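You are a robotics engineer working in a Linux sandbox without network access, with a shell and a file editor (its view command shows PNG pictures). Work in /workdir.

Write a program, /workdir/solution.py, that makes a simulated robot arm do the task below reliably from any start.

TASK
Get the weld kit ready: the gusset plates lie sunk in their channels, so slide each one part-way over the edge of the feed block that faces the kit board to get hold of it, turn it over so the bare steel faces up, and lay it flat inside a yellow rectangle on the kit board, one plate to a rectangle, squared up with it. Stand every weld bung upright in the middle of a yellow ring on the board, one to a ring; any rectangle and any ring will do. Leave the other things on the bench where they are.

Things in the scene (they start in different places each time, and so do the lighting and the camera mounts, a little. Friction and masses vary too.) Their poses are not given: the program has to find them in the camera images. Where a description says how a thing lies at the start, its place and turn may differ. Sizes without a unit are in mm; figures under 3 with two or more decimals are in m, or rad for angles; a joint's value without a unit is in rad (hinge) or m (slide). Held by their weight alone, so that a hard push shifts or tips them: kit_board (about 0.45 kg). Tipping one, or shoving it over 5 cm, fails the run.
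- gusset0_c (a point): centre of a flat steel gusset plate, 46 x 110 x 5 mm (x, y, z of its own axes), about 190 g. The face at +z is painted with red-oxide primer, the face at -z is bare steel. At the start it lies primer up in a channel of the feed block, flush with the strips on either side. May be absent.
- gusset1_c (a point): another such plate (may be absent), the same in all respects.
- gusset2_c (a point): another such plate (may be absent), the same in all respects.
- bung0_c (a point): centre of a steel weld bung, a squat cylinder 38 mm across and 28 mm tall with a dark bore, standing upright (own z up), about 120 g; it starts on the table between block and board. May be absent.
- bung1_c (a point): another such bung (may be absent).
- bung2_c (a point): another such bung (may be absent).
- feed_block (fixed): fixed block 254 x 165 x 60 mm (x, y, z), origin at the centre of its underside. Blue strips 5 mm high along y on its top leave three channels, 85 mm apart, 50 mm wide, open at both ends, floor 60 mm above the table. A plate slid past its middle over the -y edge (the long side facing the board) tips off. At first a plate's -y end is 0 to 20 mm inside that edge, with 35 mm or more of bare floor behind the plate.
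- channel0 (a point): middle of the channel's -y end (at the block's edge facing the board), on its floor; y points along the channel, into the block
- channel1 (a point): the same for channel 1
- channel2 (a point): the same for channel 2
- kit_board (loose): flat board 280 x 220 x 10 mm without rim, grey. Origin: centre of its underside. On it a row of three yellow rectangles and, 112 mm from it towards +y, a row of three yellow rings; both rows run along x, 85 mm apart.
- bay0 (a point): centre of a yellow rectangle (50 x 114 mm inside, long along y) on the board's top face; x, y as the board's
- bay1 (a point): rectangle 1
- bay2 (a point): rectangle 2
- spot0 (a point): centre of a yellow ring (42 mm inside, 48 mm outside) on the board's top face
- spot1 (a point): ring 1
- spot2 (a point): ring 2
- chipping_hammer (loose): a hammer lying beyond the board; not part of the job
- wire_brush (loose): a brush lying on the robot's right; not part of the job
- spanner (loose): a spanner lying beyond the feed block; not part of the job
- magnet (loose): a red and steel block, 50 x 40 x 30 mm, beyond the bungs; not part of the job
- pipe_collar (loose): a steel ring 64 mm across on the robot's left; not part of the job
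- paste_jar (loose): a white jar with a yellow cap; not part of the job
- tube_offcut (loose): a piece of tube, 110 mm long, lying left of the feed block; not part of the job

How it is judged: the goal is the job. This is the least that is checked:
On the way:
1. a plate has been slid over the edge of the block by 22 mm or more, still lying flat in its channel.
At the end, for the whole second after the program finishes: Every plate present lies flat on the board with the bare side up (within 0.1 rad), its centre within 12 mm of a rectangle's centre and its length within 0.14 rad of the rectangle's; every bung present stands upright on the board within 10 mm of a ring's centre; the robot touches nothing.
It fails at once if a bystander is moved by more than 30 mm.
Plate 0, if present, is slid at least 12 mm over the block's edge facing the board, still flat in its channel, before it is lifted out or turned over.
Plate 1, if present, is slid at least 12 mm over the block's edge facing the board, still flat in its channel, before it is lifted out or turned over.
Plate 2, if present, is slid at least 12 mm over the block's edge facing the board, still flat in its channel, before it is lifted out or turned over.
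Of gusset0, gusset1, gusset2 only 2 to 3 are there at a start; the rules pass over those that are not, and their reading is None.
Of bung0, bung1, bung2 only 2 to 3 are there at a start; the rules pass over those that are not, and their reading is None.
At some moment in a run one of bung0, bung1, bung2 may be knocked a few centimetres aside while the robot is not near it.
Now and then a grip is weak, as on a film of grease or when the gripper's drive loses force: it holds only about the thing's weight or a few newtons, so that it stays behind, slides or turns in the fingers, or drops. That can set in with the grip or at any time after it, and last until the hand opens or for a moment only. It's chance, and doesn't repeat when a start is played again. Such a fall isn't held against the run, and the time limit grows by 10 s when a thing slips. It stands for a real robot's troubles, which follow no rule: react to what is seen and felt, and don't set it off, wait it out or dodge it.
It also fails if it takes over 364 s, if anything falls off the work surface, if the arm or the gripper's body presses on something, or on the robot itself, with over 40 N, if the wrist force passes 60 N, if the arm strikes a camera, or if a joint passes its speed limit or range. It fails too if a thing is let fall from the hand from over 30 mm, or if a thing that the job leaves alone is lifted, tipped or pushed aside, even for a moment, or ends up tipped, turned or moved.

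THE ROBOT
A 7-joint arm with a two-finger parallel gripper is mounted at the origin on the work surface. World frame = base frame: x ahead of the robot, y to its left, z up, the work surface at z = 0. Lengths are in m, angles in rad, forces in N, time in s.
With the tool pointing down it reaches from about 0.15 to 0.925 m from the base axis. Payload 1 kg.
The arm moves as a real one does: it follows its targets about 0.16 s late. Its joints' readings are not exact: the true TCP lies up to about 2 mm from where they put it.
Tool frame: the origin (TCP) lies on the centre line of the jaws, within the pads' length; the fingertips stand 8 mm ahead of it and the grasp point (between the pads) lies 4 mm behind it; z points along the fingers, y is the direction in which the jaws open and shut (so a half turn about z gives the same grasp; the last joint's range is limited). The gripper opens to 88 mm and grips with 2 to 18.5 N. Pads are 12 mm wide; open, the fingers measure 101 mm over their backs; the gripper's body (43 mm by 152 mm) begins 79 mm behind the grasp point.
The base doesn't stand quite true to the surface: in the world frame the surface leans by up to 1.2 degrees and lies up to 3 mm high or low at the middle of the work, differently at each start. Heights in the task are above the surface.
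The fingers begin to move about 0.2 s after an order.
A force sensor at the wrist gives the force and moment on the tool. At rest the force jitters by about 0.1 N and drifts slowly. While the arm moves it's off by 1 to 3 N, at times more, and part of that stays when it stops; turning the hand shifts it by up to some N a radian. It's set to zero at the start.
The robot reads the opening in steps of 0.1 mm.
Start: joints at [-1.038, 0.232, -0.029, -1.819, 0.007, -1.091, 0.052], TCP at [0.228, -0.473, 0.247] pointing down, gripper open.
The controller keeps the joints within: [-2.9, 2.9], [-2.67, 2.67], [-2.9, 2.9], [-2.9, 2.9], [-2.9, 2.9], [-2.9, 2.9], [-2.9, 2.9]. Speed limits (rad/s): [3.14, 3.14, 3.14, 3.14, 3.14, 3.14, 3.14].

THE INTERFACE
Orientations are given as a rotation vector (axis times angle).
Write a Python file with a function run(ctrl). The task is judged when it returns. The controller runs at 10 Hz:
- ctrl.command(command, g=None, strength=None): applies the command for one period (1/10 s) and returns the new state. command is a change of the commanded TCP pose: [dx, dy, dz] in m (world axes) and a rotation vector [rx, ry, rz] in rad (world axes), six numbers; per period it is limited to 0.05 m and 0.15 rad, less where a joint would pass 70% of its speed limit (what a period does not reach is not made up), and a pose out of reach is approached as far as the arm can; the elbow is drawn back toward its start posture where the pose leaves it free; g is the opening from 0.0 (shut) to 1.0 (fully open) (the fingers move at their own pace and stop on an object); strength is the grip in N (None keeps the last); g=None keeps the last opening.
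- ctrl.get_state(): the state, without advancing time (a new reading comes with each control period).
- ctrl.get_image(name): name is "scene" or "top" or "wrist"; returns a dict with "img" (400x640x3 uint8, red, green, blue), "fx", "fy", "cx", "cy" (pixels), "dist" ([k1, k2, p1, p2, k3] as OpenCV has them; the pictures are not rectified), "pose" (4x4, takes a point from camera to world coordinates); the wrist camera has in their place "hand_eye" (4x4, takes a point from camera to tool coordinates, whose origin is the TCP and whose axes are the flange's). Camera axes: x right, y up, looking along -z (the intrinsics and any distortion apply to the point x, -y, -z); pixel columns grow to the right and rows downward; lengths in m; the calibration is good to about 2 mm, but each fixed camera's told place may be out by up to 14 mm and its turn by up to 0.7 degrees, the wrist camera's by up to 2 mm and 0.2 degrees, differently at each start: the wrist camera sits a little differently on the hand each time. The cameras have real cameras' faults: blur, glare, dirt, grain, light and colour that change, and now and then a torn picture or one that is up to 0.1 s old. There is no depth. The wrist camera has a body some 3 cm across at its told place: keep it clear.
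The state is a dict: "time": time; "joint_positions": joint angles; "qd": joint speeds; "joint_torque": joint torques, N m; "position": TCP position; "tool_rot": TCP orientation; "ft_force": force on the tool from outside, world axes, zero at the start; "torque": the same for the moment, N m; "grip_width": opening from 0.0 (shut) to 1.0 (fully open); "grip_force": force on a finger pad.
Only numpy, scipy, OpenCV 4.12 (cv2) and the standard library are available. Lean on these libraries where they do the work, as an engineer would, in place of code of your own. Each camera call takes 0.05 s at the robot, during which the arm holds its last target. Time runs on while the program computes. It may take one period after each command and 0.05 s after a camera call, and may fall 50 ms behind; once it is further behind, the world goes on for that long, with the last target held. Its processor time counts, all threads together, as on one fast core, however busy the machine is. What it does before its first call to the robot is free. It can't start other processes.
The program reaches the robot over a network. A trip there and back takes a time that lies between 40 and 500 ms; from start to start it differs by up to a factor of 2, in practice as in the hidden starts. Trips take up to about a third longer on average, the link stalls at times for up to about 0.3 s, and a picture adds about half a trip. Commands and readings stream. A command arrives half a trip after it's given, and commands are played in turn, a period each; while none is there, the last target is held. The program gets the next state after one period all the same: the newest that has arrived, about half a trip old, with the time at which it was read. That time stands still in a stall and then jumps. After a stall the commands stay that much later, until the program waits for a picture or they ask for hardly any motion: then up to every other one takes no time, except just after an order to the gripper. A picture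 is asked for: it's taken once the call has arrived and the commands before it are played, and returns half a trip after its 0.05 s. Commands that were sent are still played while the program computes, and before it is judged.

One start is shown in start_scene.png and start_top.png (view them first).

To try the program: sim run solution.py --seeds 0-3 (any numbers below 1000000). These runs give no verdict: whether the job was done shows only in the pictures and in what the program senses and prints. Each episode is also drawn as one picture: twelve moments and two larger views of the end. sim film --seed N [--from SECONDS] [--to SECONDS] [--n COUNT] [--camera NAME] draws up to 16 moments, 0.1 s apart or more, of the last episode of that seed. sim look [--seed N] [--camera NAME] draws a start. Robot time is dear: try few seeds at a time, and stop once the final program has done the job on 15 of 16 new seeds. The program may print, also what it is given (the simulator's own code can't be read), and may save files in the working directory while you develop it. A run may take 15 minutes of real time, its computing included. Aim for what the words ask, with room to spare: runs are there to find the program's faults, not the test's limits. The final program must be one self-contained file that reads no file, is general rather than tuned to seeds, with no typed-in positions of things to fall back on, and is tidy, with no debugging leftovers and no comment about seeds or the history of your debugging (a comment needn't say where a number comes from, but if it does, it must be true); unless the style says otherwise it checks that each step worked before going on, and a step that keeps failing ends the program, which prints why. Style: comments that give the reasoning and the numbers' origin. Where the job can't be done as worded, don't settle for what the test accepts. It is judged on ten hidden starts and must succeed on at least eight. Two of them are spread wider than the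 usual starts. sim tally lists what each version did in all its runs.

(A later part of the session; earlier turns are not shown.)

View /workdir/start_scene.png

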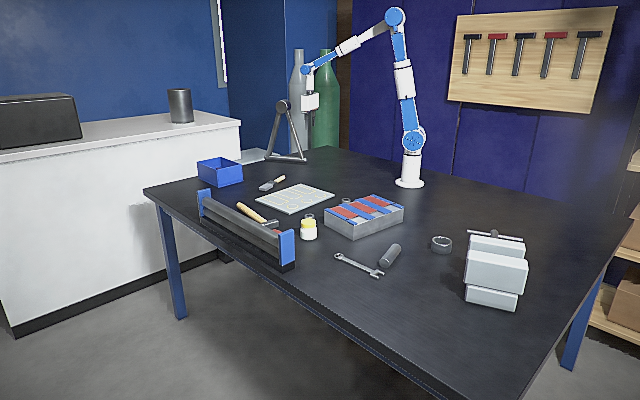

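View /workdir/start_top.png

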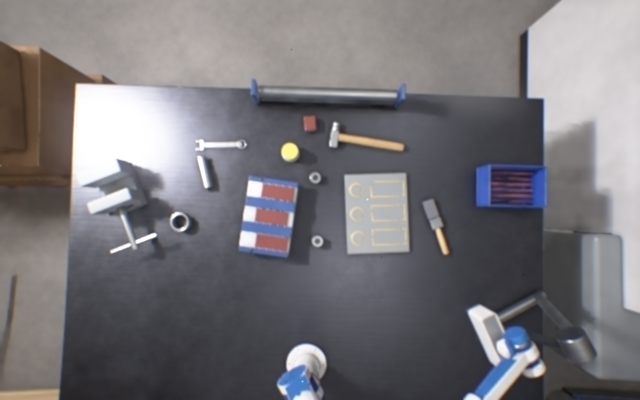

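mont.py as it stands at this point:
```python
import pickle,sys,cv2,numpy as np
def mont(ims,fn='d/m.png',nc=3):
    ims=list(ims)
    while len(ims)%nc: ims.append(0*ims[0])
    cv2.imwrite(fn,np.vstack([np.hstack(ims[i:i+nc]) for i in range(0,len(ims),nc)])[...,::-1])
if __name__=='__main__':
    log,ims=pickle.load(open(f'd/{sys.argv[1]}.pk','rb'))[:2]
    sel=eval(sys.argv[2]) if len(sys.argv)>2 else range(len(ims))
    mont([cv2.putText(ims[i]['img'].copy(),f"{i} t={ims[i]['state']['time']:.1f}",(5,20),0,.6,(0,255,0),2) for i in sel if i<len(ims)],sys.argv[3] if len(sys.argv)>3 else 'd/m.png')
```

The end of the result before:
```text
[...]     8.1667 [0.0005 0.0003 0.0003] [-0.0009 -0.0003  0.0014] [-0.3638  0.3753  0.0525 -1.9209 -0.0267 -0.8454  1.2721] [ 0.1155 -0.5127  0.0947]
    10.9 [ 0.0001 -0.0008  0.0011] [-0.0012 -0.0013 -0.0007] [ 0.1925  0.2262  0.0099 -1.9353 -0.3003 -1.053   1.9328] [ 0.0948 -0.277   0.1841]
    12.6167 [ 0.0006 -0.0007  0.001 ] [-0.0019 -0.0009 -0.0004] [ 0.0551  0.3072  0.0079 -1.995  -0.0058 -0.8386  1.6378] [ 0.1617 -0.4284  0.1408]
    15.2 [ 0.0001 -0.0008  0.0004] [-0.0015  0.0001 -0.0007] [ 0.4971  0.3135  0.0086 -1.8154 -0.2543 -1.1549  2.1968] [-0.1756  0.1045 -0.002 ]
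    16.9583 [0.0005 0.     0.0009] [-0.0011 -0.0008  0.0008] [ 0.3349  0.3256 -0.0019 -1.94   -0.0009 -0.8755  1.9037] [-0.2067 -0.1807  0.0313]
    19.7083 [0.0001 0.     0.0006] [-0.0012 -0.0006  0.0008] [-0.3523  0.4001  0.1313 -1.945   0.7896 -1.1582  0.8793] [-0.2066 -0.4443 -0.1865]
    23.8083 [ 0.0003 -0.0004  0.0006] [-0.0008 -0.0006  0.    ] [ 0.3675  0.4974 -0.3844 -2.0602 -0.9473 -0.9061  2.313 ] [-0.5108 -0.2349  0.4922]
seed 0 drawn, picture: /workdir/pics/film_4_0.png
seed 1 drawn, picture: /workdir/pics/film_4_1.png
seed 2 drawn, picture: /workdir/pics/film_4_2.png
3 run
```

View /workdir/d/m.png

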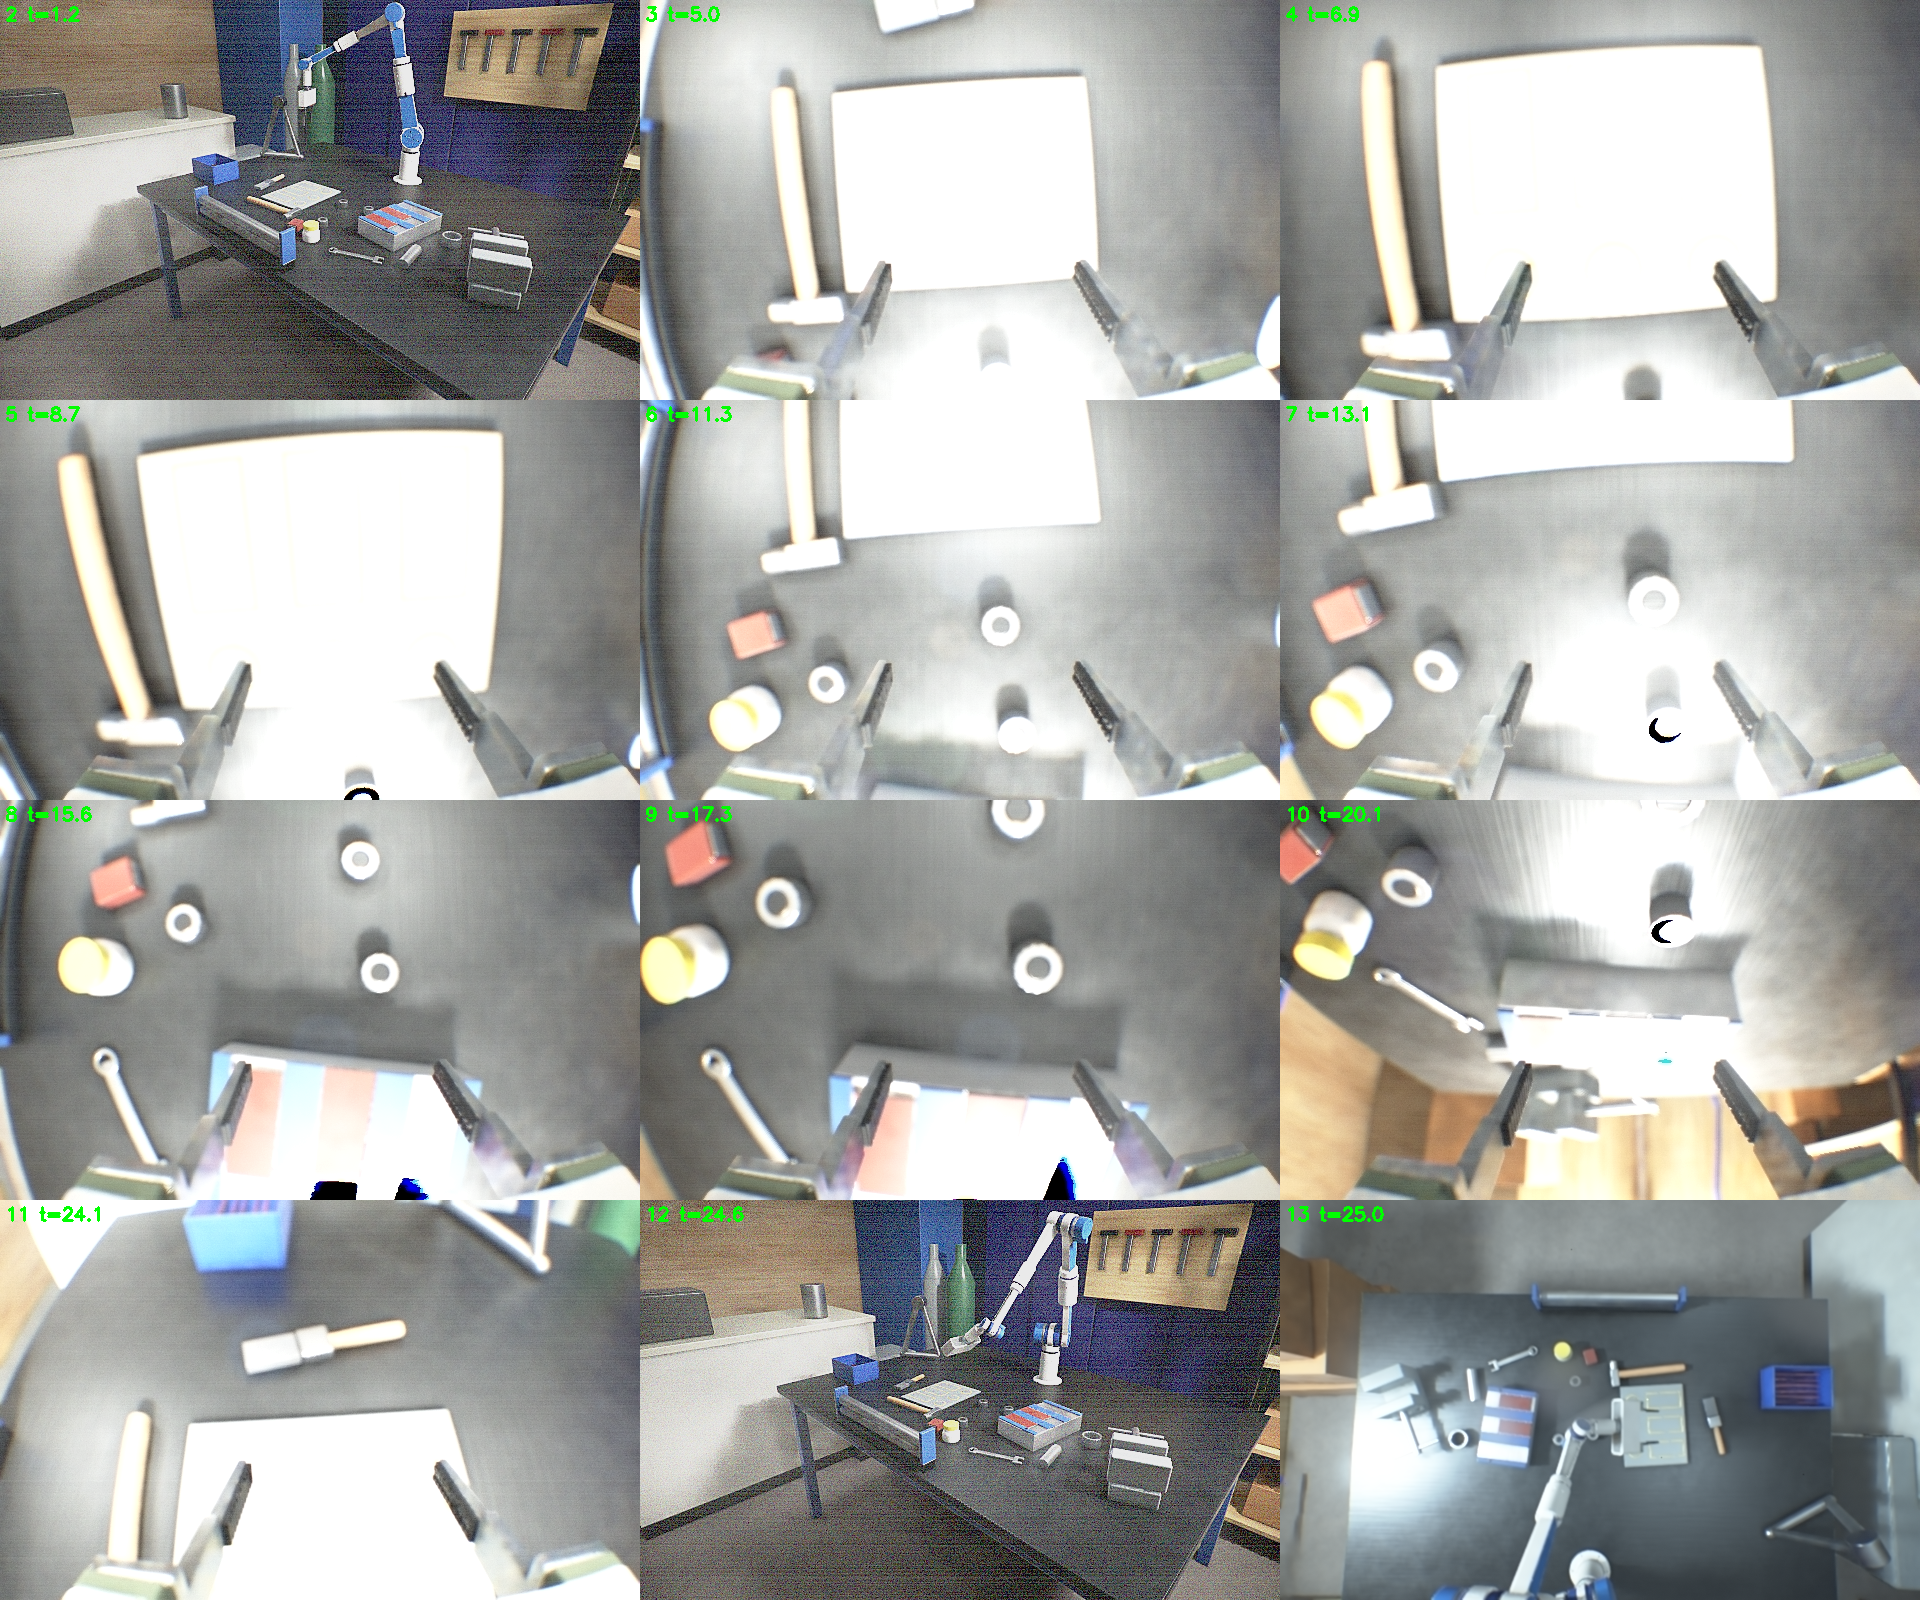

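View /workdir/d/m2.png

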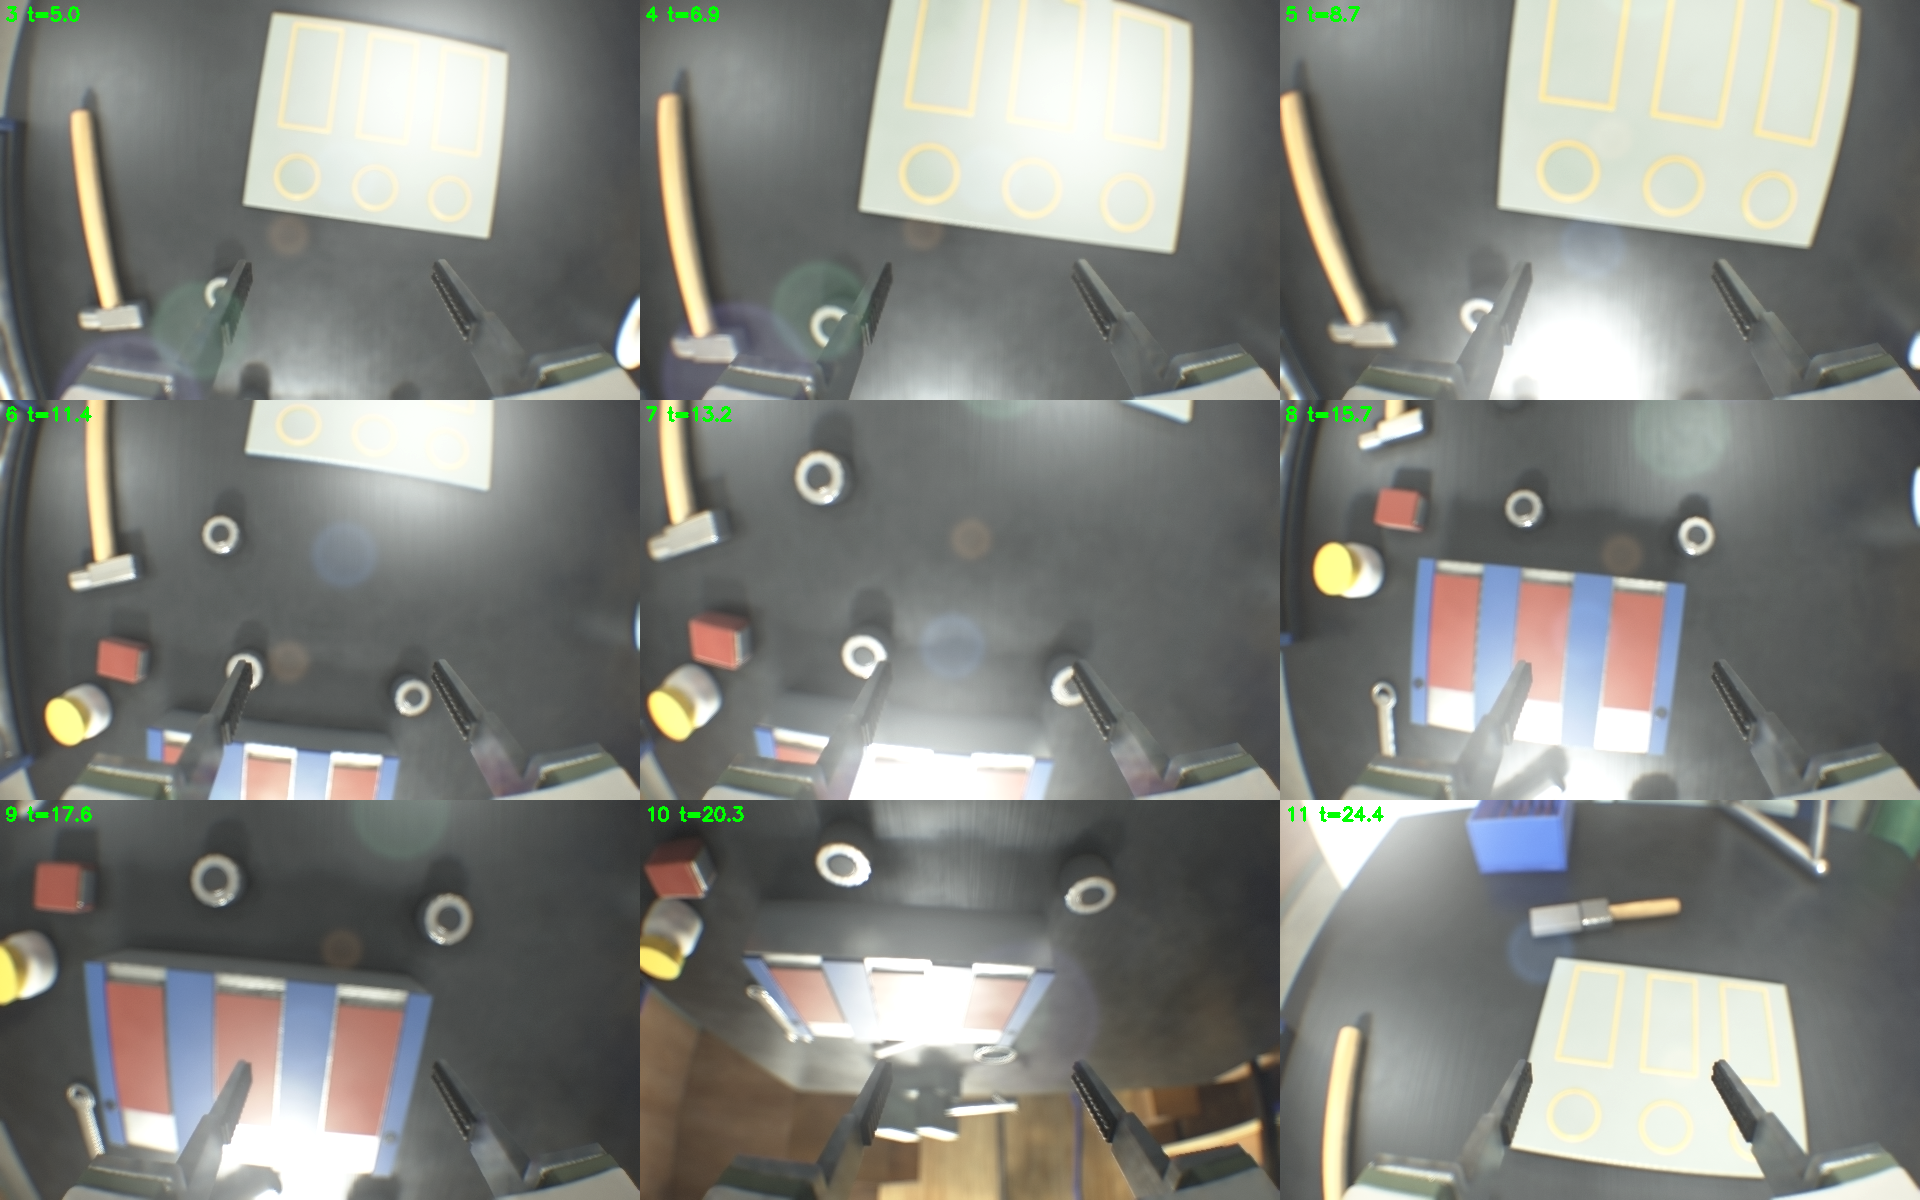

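```bash
cd /workdir; python3 mont.py s1 'range(2,14)'; cat > kin.py <<'E'
import pickle,numpy as np
from scipy.spatial.transform import Rotation as Rot
from scipy.optimize import least_squares
np.set_printoptions(precision=4,suppress=True,linewidth=160)
log,ims=pickle.load(open('d/s0.pk','rb'))
q=np.array([l['joint_positions'] for l in log]);P=np.array([l['position'] for l in log]);R=Rot.from_rotvec([l['tool_rot'] for l in log])
import itertools
for sg in itertools.product([1,-1],repeat=6):
    sg=(1,)+sg
    Rs=[Rot.identity(len(q))]
    for i,a in enumerate('zyzyzyz'): Rs.append(Rs[-1]*Rot.from_euler(a,sg[i]*q[:,i:i+1]))
    E=Rs[-1].inv()*R
    e=(E*E[0].inv()).magnitude().max()
    if e<.05:
        print(sg,e,E[0].as_rotvec())
        A=np.concatenate([Rs[i].as_matrix()[:,:,[c]] for i,c in [(0,2),(1,0),(1,1),(2,2),(3,0),(3,1),(4,2),(5,0),(5,1),(6,2)]],2).reshape(-1,10)
        x=np.linalg.lstsq(A,P.ravel(),rcond=None); print(x[0],x[1])
for k in range(3):
    log,ims=pickle.load(open(f'd/s{k}.pk','rb')); print(ims[3]['hand_eye'],ims[0]['pose'])
E
python3 kin.py
```

View /workdir/d/m.png

View /workdir/pics/film_4_1.png

```text
(1, 1, 1, -1, 1, -1, 1) 1.2785595365688062e-15 [0.     0.     3.1416]
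[ 0.2298 -0.      0.0644  0.5207  0.     -0.0603  0.4585  0.     -0.0351  0.2787] [0.]
[[ 0.001   0.9524  0.3049  0.0826]
 [ 1.     -0.0009 -0.0006 -0.0102]
 [-0.0003  0.3049 -0.9524 -0.1402]
 [ 0.      0.      0.      1.    ]] [[ 0.0054  0.9983 -0.0588  0.5219]
 [-0.9999  0.0047 -0.013  -0.0403]
 [-0.0127  0.0589  0.9982  1.2639]
 [ 0.      0.      0.      1.    ]]
[[ 0.001   0.9524  0.3049  0.0826]
 [ 1.     -0.0009 -0.0006 -0.0102]
 [-0.0003  0.3049 -0.9524 -0.1402]
 [ 0.      0.      0.      1.    ]] [[ 0.015   0.9988 -0.0459  0.5314]
 [-0.9997  0.0158  0.0189 -0.0012]
 [ 0.0196  0.0456  0.9988  1.2378]
 [ 0.      0.      0.      1.    ]]
[[ 0.001   0.9524  0.3049  0.0826]
 [ 1.     -0.0009 -0.0006 -0.0102]
 [-0.0003  0.3049 -0.9524 -0.1402]
 [ 0.      0.      0.      1.    ]] [[ 0.0013  0.9981 -0.0621  0.5113]
 [-0.999  -0.0016 -0.0457 -0.0523]
 [-0.0457  0.0621  0.997   1.2459]
 [ 0.      0.      0.      1.    ]]
```

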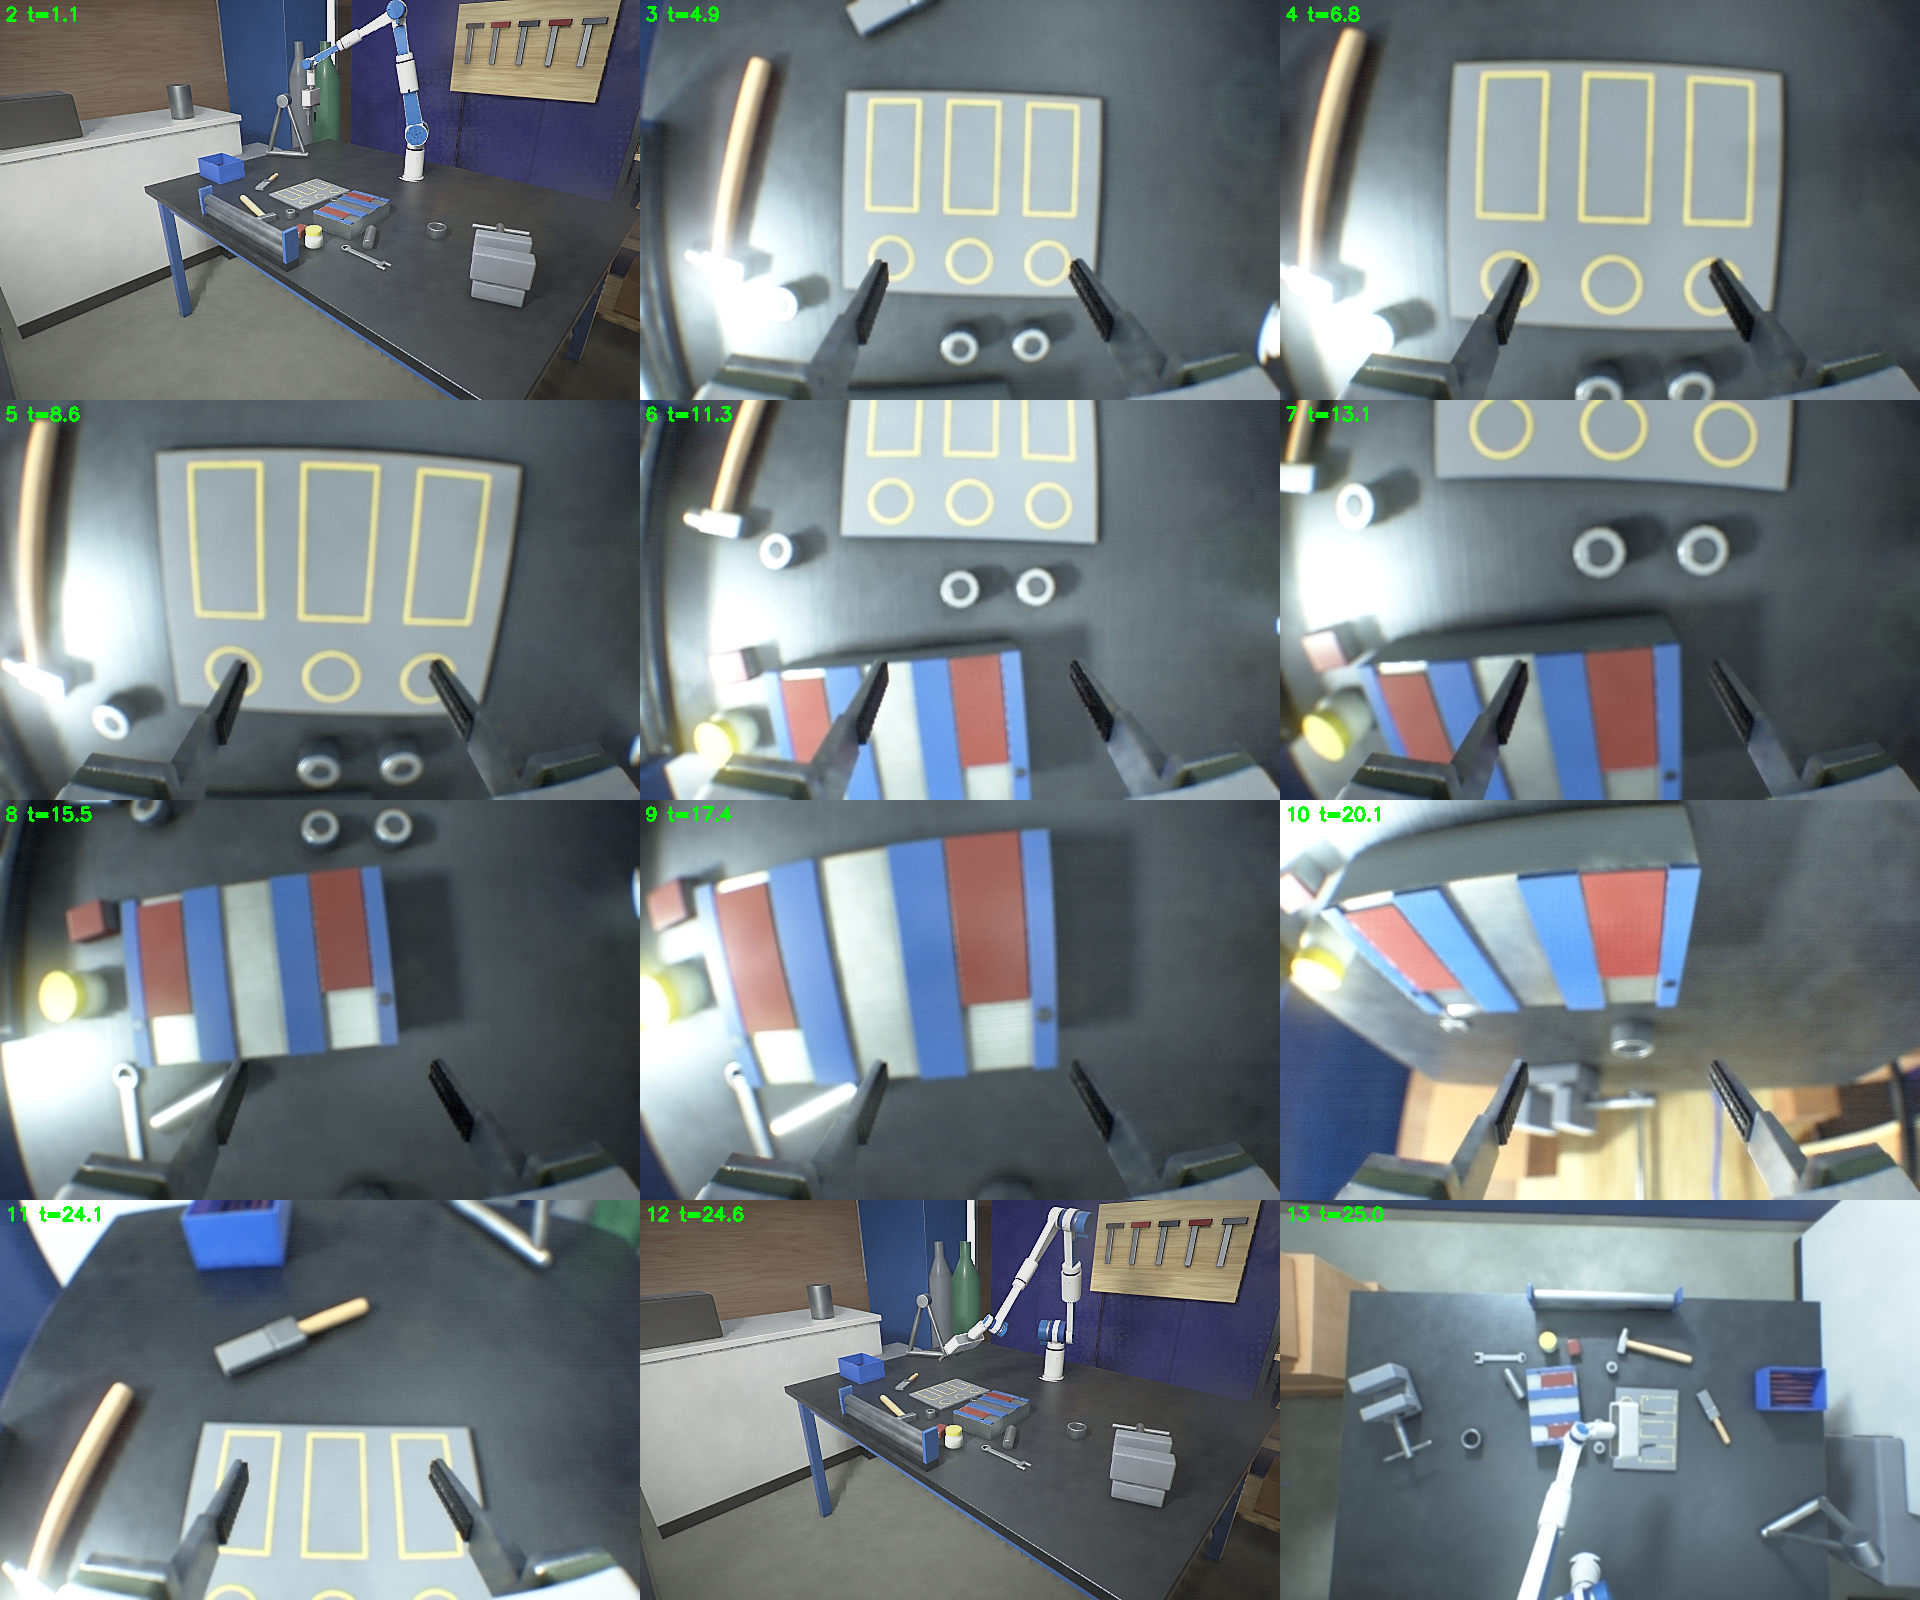

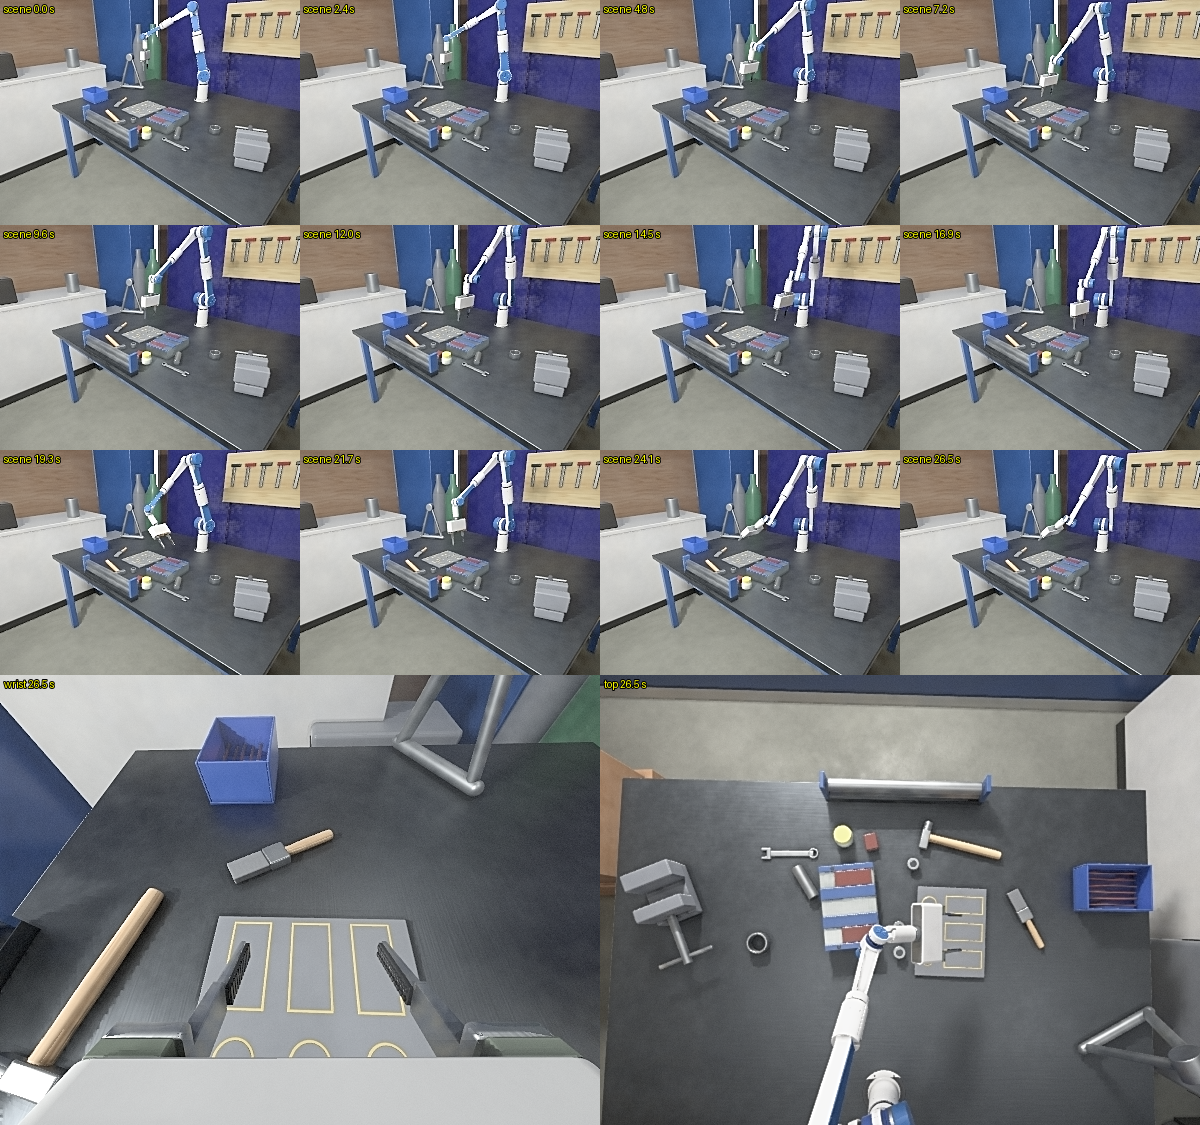

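```bash
cd /workdir; mkdir -p src; cat > src/a_head.py <<'E'
"""Weld kit: turn the gusset plates over into their rectangles, stand the bungs in their rings."""
import cv2
import numpy as np
from scipy.ndimage import gaussian_filter1d, maximum_filter
from scipy.optimize import least_squares
from scipy.spatial.transform import Rotation as Rot

cv2.setNumThreads(1)    # the processor time of all threads is charged, so more of them gain nothing
MM = 1e-3
DEG = np.pi / 180

# Sizes from the task description.
PLATE_W, PLATE_L, PLATE_T = 46 * MM, 110 * MM, 5 * MM
BUNG_R, BUNG_H = 19 * MM, 28 * MM
BLOCK_X, BLOCK_Y, FLOOR_Z, STRIP_Z = 254 * MM, 165 * MM, 60 * MM, 65 * MM
CHANNEL_W = 50 * MM
BOARD_X, BOARD_Y, BOARD_Z = 280 * MM, 220 * MM, 10 * MM
COLUMNS = (-85 * MM, 0.0, 85 * MM)      # x of the channels, of the rectangles and of the rings
JAW_SPAN, TIP, PAD_W, FULL_GRIP = 88 * MM, 8 * MM, 12 * MM, 18.5
PERIOD = 0.1
# The rows are 112 mm apart (task); their place on the board was measured in wrist pictures.
BAY_Y = -42 * MM
RING_Y = BAY_Y + 112 * MM


class Failure(Exception):
    """A step that cannot be completed; it ends the program."""


# ---------------------------------------------------------------- geometry

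def pose(position=(0, 0, 0), rotvec=(0, 0, 0)):
    T = np.eye(4)
    T[:3, :3] = Rot.from_rotvec(np.array(rotvec, float)).as_matrix()
    T[:3, 3] = position
    return T


def flat(x=0.0, y=0.0, z=0.0, yaw=0.0):
    return pose((x, y, z), (0, 0, yaw))


inv = np.linalg.inv


def apply(T, points):
    return np.asarray(points, float) @ T[:3, :3].T + T[:3, 3]


def rotvec_of(R):
    return Rot.from_matrix(R[:3, :3]).as_rotvec()


def yaw_of(T):
    return np.arctan2(T[1, 0], T[0, 0])


def hand(x=0.0, y=0.0, z=0.0, lean=0.0, yaw=0.0):
    """Tool pose with the TCP at (x, y, z), fingers down, jaws along x and the camera on the +y side.

    A positive lean swings the hand's body towards +y, about the jaw axis.
    """
    fingers_down = np.array([[0, 1, 0, 0], [1, 0, 0, 0], [0, 0, -1, 0], [0, 0, 0, 1.0]])
    return flat(x, y, z, yaw) @ pose(rotvec=(-lean, 0, 0)) @ fingers_down


E
cat > src/b_vision.py <<'E'
# ---------------------------------------------------------------- pictures

# Weights on (red, green, blue). The colour ones sum to zero, so white glare drops out of them.
BRIGHT = np.float32([1, 1, 1]) / 3
BLUE = np.float32([-1, 0, 1])
RED = np.float32([1, -0.5, -0.5])

# Where the open fingers are in the wrist picture (pixels, read off pictures, with a margin).
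FINGER_OUTLINES = [np.int32([(238, 252), (260, 254), (252, 320), (218, 400), (35, 400), (85, 350), (172, 345)]),
                   np.int32([(424, 252), (452, 252), (530, 340), (610, 335), (640, 355), (640, 400),
                             (485, 400), (428, 290)])]


class View:
    """One picture with the pose of the camera that took it (OpenCV camera axes, in the world)."""

    def __init__(self, shot, tool):
        self.img = shot["img"].astype(np.float32)
        self.K = np.array([[shot["fx"], 0, shot["cx"]], [0, shot["fy"], shot["cy"]], [0, 0, 1]])
        self.dist = np.asarray(shot["dist"], float)
        self.on_wrist = "hand_eye" in shot
        self.pose = (tool @ shot["hand_eye"] if self.on_wrist else shot["pose"]) @ np.diag([1, -1, -1, 1.0])
        self.clear = np.ones(self.img.shape[:2], np.uint8)
        if self.on_wrist:
            cv2.fillPoly(self.clear, FINGER_OUTLINES, 0)

    def plane(self, frame, half_x, half_y, step):
        """The picture resampled on the xy plane of frame (columns along x, rows along y, the
        origin in the middle), and a mask of the part that the camera really sees."""
        nx, ny = round(half_x / step), round(half_y / step)
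        to_ray = (inv(self.pose) @ frame)[:3, [0, 1, 3]] @ [[step, 0, -nx * step], [0, step, -ny * step], [0, 0, 1]]
        maps = cv2.initUndistortRectifyMap(self.K, self.dist, inv(to_ray), np.eye(3),
                                           (2 * nx + 1, 2 * ny + 1), cv2.CV_32FC1)
        return (cv2.remap(self.img, *maps, cv2.INTER_LINEAR, borderMode=cv2.BORDER_REPLICATE),
                cv2.remap(self.clear, *maps, cv2.INTER_NEAREST) > 0)


def grid(half_x, half_y, step):
    """x and y of each pixel of View.plane."""
    nx, ny = round(half_x / step), round(half_y / step)
    return np.meshgrid(np.arange(-nx, nx + 1) * step, np.arange(-ny, ny + 1) * step)


def box_distance(x, y, size_x, size_y):
    """How far (x, y) lies outside a centred rectangle; negative inside."""
    return np.maximum(abs(x) - size_x / 2, abs(y) - size_y / 2)


def contrast(image, inside, outside):
    """At every pixel, the mean under the mask `inside` less the mean under the mask `outside`."""
    return cv2.filter2D(image, -1, np.float32(inside / inside.sum() - outside / outside.sum()))


# ---------------------------------------------------------------- block and board

def block_score(img, step):
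    """Each of the four strips must be bluer than the channels, and than what lies past its ends."""
    x, y = grid(0.15, 0.11, step)
    along = abs(y) < BLOCK_Y / 2
    across = abs(x) < BLOCK_X / 2
    channel = np.min([abs(x - c) for c in COLUMNS], axis=0) < CHANNEL_W / 2
    strips = along & across & ~channel
    which = np.digitize(x, COLUMNS)
    scores = [contrast(img @ BLUE, strips & (which == k), ~strips) for k in range(4)]
    return np.min(scores, axis=0) + np.mean(scores, axis=0)


def board_score(img, step):
    """Each of the four sides must be brighter just inside than just outside. The square root
    keeps a single strong edge, such as the bench's, from outvoting the other three."""
    x, y = grid(0.16, 0.13, step)
    d = box_distance(x, y, BOARD_X, BOARD_Y)
    band = 12 * MM
    sides = [s > size / 2 - band for s, size in ((x, BOARD_X), (-x, BOARD_X), (y, BOARD_Y), (-y, BOARD_Y))]
    steps = [contrast(img @ BRIGHT, s & (d < 0), s & (d > 0) & (d < band)) for s in sides]
    return np.mean(np.sqrt(np.maximum(steps, 0)), axis=0) ** 2


def find_roughly(top, height, score_of, name):
    """Best pose of a pattern in the top picture, over the bench in front of the robot."""
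    step, half_x, half_y = 4 * MM, 0.40, 0.62     # a top-camera pixel covers about 3.5 mm
    x, y = grid(half_x, half_y, step)
    whole = box_distance(x, y, 2 * half_x, 2 * half_y) < -0.12
    best, found = 10.0, None                      # 10 grey levels is well above the grain
    for yaw in np.arange(-36, 37, 3) * DEG:
        frame = flat(0.5, 0, 0, yaw)
        score = score_of(top.plane(frame @ flat(z=height), half_x, half_y, step)[0], step) * whole
        k = score.argmax()
        if score.flat[k] > best:
            best, found = score.flat[k], frame @ flat(x.flat[k], y.flat[k])
    if found is None:
        raise Failure(f"the {name} is not to be seen in the top picture")
    return found


def board_probes():
    """Frames on the board's outline, x pointing from the bright side to the dark."""
    return [flat(z=BOARD_Z, yaw=k * np.pi / 2) @ flat(out / 2, t * along)
            for k, (out, along) in enumerate([(BOARD_X, BOARD_Y), (BOARD_Y, BOARD_X)] * 2)
            for t in np.linspace(-0.42, 0.42, 8)]


def block_probes():
    """Frames on the outlines of the strips, x pointing from the blue side to the other."""
    walls = [-BLOCK_X / 2] + [c + s * CHANNEL_W / 2 for c in COLUMNS for s in (-1, 1)] + [BLOCK_X / 2]
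    probes = []
    for left, right in zip(walls[::2], walls[1::2]):
        for y in np.linspace(-0.4, 0.4, 4) * BLOCK_Y:
            probes += [flat(left, y, STRIP_Z, np.pi), flat(right, y, STRIP_Z)]
        for x in np.linspace(left + 7 * MM, right - 7 * MM, 3):
            probes += [flat(x, s * BLOCK_Y / 2, STRIP_Z, s * np.pi / 2) for s in (-1, 1)]
    return probes


def edge_ray(view, probe, colour, reach):
    """The camera ray to the steepest fall of `colour` along the probe's x, or None."""
    step = 0.5 * MM
    img, seen = view.plane(probe, reach, 4 * MM, step)
    if not seen.all():
        return None
    blur = (1.2 if view.on_wrist else 2.5) * MM / step      # about one pixel
    fall = -gaussian_filter1d((img @ colour).mean(axis=0), blur, order=1, mode="nearest") * blur
    k = fall.argmax()
    if fall[k] < 3 or not 2 < k < len(fall) - 3:
        return None
    return apply(inv(view.pose) @ probe, [(k - len(fall) // 2) * step, 0, 0])


class Layout:
    """The bench plane, block and board on it, and corrections to the cameras' told poses.

    All are fitted together to the edges seen in several pictures. The board is fitted by its
    outline because the wrist camera can be so overexposed that the yellow marks vanish.
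    """
    # Standard deviations of the priors, about half the bounds given in the task: bench height and
    # lean; block and board (free); top camera; wrist camera.
    PRIOR = np.r_[2 * MM, [0.6 * DEG] * 2, [10.0] * 6,
                  [8 * MM] * 3, [0.4 * DEG] * 3, [1 * MM] * 3, [0.12 * DEG] * 3]

    def __init__(self, top):
        block = find_roughly(top, STRIP_Z, block_score, "feed block")
        board = find_roughly(top, BOARD_Z, board_score, "kit board")
        self.middle = (block[:2, 3] + board[:2, 3]) / 2
        self.params = np.zeros(len(self.PRIOR))
        self.params[3:9] = np.r_[block[:2, 3] - self.middle, yaw_of(block), board[:2, 3] - self.middle, yaw_of(board)]
        self._unpack(self.params)

    def _unpack(self, p):
        self.bench = pose((*self.middle, p[0]), (p[1], p[2], 0))
        self.block = self.bench @ flat(p[3], p[4], 0, p[5])
        self.board = self.bench @ flat(p[6], p[7], 0, p[8])
        self.top_fix, self.wrist_fix = pose(p[9:12], p[12:15]), pose(p[15:18], p[18:21])

    def correct(self, view):
        view.pose = view.told_pose @ (self.wrist_fix if view.on_wrist else self.top_fix)
        return view

    def fit(self, views):
        """Fit to the views; returns for block and board how many wrist views agree well with it."""
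        models = {"block": (np.array(block_probes()), BLUE), "board": (np.array(board_probes()), BRIGHT)}
        n = len(self.PRIOR)

        def misses(p, groups):
            """Edge errors in units of their noise. Blur and bloom make a bright shape swell, which
            would pass for height, so each shape in each picture gets a swell of its own."""
            self._unpack(p)
            out = []
            for (view, name, probes, rays), swell in zip(groups, p[n:]):
                camera = inv(getattr(self, name)) @ self.correct(view).pose
                d = rays @ camera[:3, :3].T
                hits = camera[:3, 3] + d * ((probes[:, 2, 3] - camera[2, 3]) / d[:, 2])[:, None]
                error = np.sum((hits - probes[:, :3, 3]) * probes[:, :3, 0], axis=1) - swell
                out.append(error / ((1.0 if view.on_wrist else 2.0) * MM))
            return out

        def residuals(p, groups, softness):
            e = np.concatenate(misses(p, groups))
            cauchy = np.sign(e) * softness * np.sqrt(np.log1p((e / softness) ** 2))    # edges only, not priors
            return np.r_[cauchy, p[:n] / self.PRIOR, p[n:] / (0.5 * MM)]

        # The first reach covers the top camera's error: 14 mm, and 0.7 degrees at 1.25 m.
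        for reach, softness in ((34 * MM, 5), (12 * MM, 2), (6 * MM, 1)):
            groups = []
            for view in views:
                for name, (probes, colour) in models.items():
                    rays = [edge_ray(self.correct(view), getattr(self, name) @ p, colour, reach) for p in probes]
                    found = [k for k, ray in enumerate(rays) if ray is not None]
                    if found:
                        groups.append((view, name, probes[found], np.array([rays[k] for k in found])))
            p = least_squares(residuals, np.r_[self.params, np.zeros(len(groups))], args=(groups, softness),
                              x_scale=MM, ftol=1e-3, max_nfev=25).x
            errors = misses(p, groups)
            self.params = p[:n]
        self.dbg = [(g[1], len(e), int(np.sum(abs(e) < 1.5)), round(s*1e3,1)) for g, e, s in zip(groups, errors, p[n:].tolist())]
        return {name: sum(view.on_wrist and seen == name and np.sum(abs(e) < 1.5) > len(probes) / 2
                          for (view, seen, _, _), e in zip(groups, errors))
                for name, (probes, _) in models.items()}


E
python3 - <<'E'
s=open('src/b_vision.py').read()
s=s.replace('''        self.pose = (tool @ shot["hand_eye"] if self.on_wrist else shot["pose"]) @ np.diag([1, -1, -1, 1.0])
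''','''        told = tool @ shot["hand_eye"] if self.on_wrist else np.asarray(shot["pose"])
        self.pose = self.told_pose = told @ np.diag([1, -1, -1, 1.0])
''')
open('src/b_vision.py','w').write(s)
E
cat > t1.py <<'E'
exec(open('src/a_head.py').read()+open('src/b_vision.py').read())
import pickle,time
from mont import mont
np.set_printoptions(precision=1,suppress=True,linewidth=160)
out=[]
for k in range(3):
    log,ims=pickle.load(open(f'd/s{k}.pk','rb'))
    V=[View(i,pose(i['state']['position'],i['state']['tool_rot'])) for i in ims]
    t=time.time();L=Layout(V[0]);print(time.time()-t,L.params*1e3)
    print(L.fit([V[0],V[3],V[5],V[6],V[8],V[9]]),time.time()-t,L.params*1e3,L.dbg)
    for v,f,z in((0,L.block,STRIP_Z),(8,L.block,STRIP_Z),(0,L.board,BOARD_Z),(3,L.board,BOARD_Z)):
        im=V[v].plane(f@flat(z=z),.16,.13,.7*MM)[0].astype(np.uint8); x,y=grid(.16,.13,.7*MM)
        if v==3 and k:
            yl=im@np.float32([.5,.5,-1]);yl=np.maximum(yl-np.median(yl[abs(x)<.1])-15,0)
            for c in COLUMNS:
                m=(np.hypot(x-c,y-RING_Y)<.03)*yl; print('ring',(m*x).sum()/m.sum(),(m*y).sum()/m.sum())
        if z==BOARD_Z:
            for c in COLUMNS: im[abs(box_distance(x-c,y-BAY_Y,.046,.11))<.35*MM]=0; im[abs(np.hypot(x-c,y-RING_Y)-.019)<.35*MM]=0
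        else: im[abs(box_distance(x,y,BLOCK_X,BLOCK_Y))<.35*MM]=(0,255,0)
        out.append(im)
mont(out,nc=4)
E
python3 t1.py
```

View /workdir/d/m.png

```text
1.5815808773040771 [   0.     0.     0.    -4.8  246.9 -104.7    4.8 -246.9   52.4    0.     0.     0.     0.     0.     0.     0.     0.     0.     0.     0.     0. ]
{'block': np.int64(0), 'board': np.int64(3)} 1.8100519180297852 [   1.9    6.3   -1.6   -9.3  248.2 -113.     1.6 -249.    68.4   -1.1    3.7   11.9   -2.     2.6   -6.3   -0.1   -0.1    1.3    2.3   -0.7   -0.7] [('block', 53, 53, 0.4), ('board', 32, 32, -0.1), ('board', 28, 28, 0.8), ('board', 25, 25, 0.5), ('board', 19, 19, 1.0), ('block', 17, 15, 0.1), ('block', 14, 12, 0.4)]
0.9808921813964844 [   0.     0.     0.    35.5  155.6  104.7  -35.5 -155.6    0.     0.     0.     0.     0.     0.     0.     0.     0.     0.     0.     0.     0. ]
{'block': np.int64(3), 'board': np.int64(3)} 1.2441928386688232 [  -0.4   -3.9   16.1   44.1  140.8  105.8  -29.6 -174.1  -28.4    4.7   -5.4   -5.3    2.2    9.9    2.3    0.1   -0.2   -0.3    0.9   -1.2   -0.7] [('block', 56, 56, 0.4), ('board', 32, 32, -0.0), ('board', 27, 27, -0.0), ('board', 28, 28, 0.4), ('block', 31, 31, 0.7), ('board', 20, 20, 0.0), ('block', 55, 55, 0.3), ('block', 54, 54, 0.6)]
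ring -0.08748267099481932 0.07192995081644699
ring -0.0005256741945434377 0.07164924294630727
ring 0.08067707875054993 0.06912524606851099
1.0090177059173584 [   0.     0.     0.    62.7  238.5 -104.7  -62.7 -238.5 -157.1    0.     0.     0.     0.     0.     0.     0.     0.     0.     0.     0.     0. ]
{'block': np.int64(2), 'board': np.int64(2)} 1.3008363246917725 [  -2.9   10.2   -0.8   52.2  236.7 -100.7  -73.2 -240.1 -135.8    3.5    5.4    6.5   -4.7    0.1    0.4   -0.1   -0.5   -0.2    1.6   -0.5   -1.1] [('block', 56, 56, 0.3), ('board', 32, 32, 0.3), ('board', 32, 32, -0.0), ('board', 22, 22, 0.0), ('block', 14, 14, 0.5), ('board', 14, 14, 0.6), ('block', 50, 47, 0.4), ('block', 42, 37, 0.4)]
ring -0.08666055316091954 0.07557763888888888
ring -0.0032197199577294684 0.07940062273550726
ring 0.08905877569666512 0.07273968935587027
```

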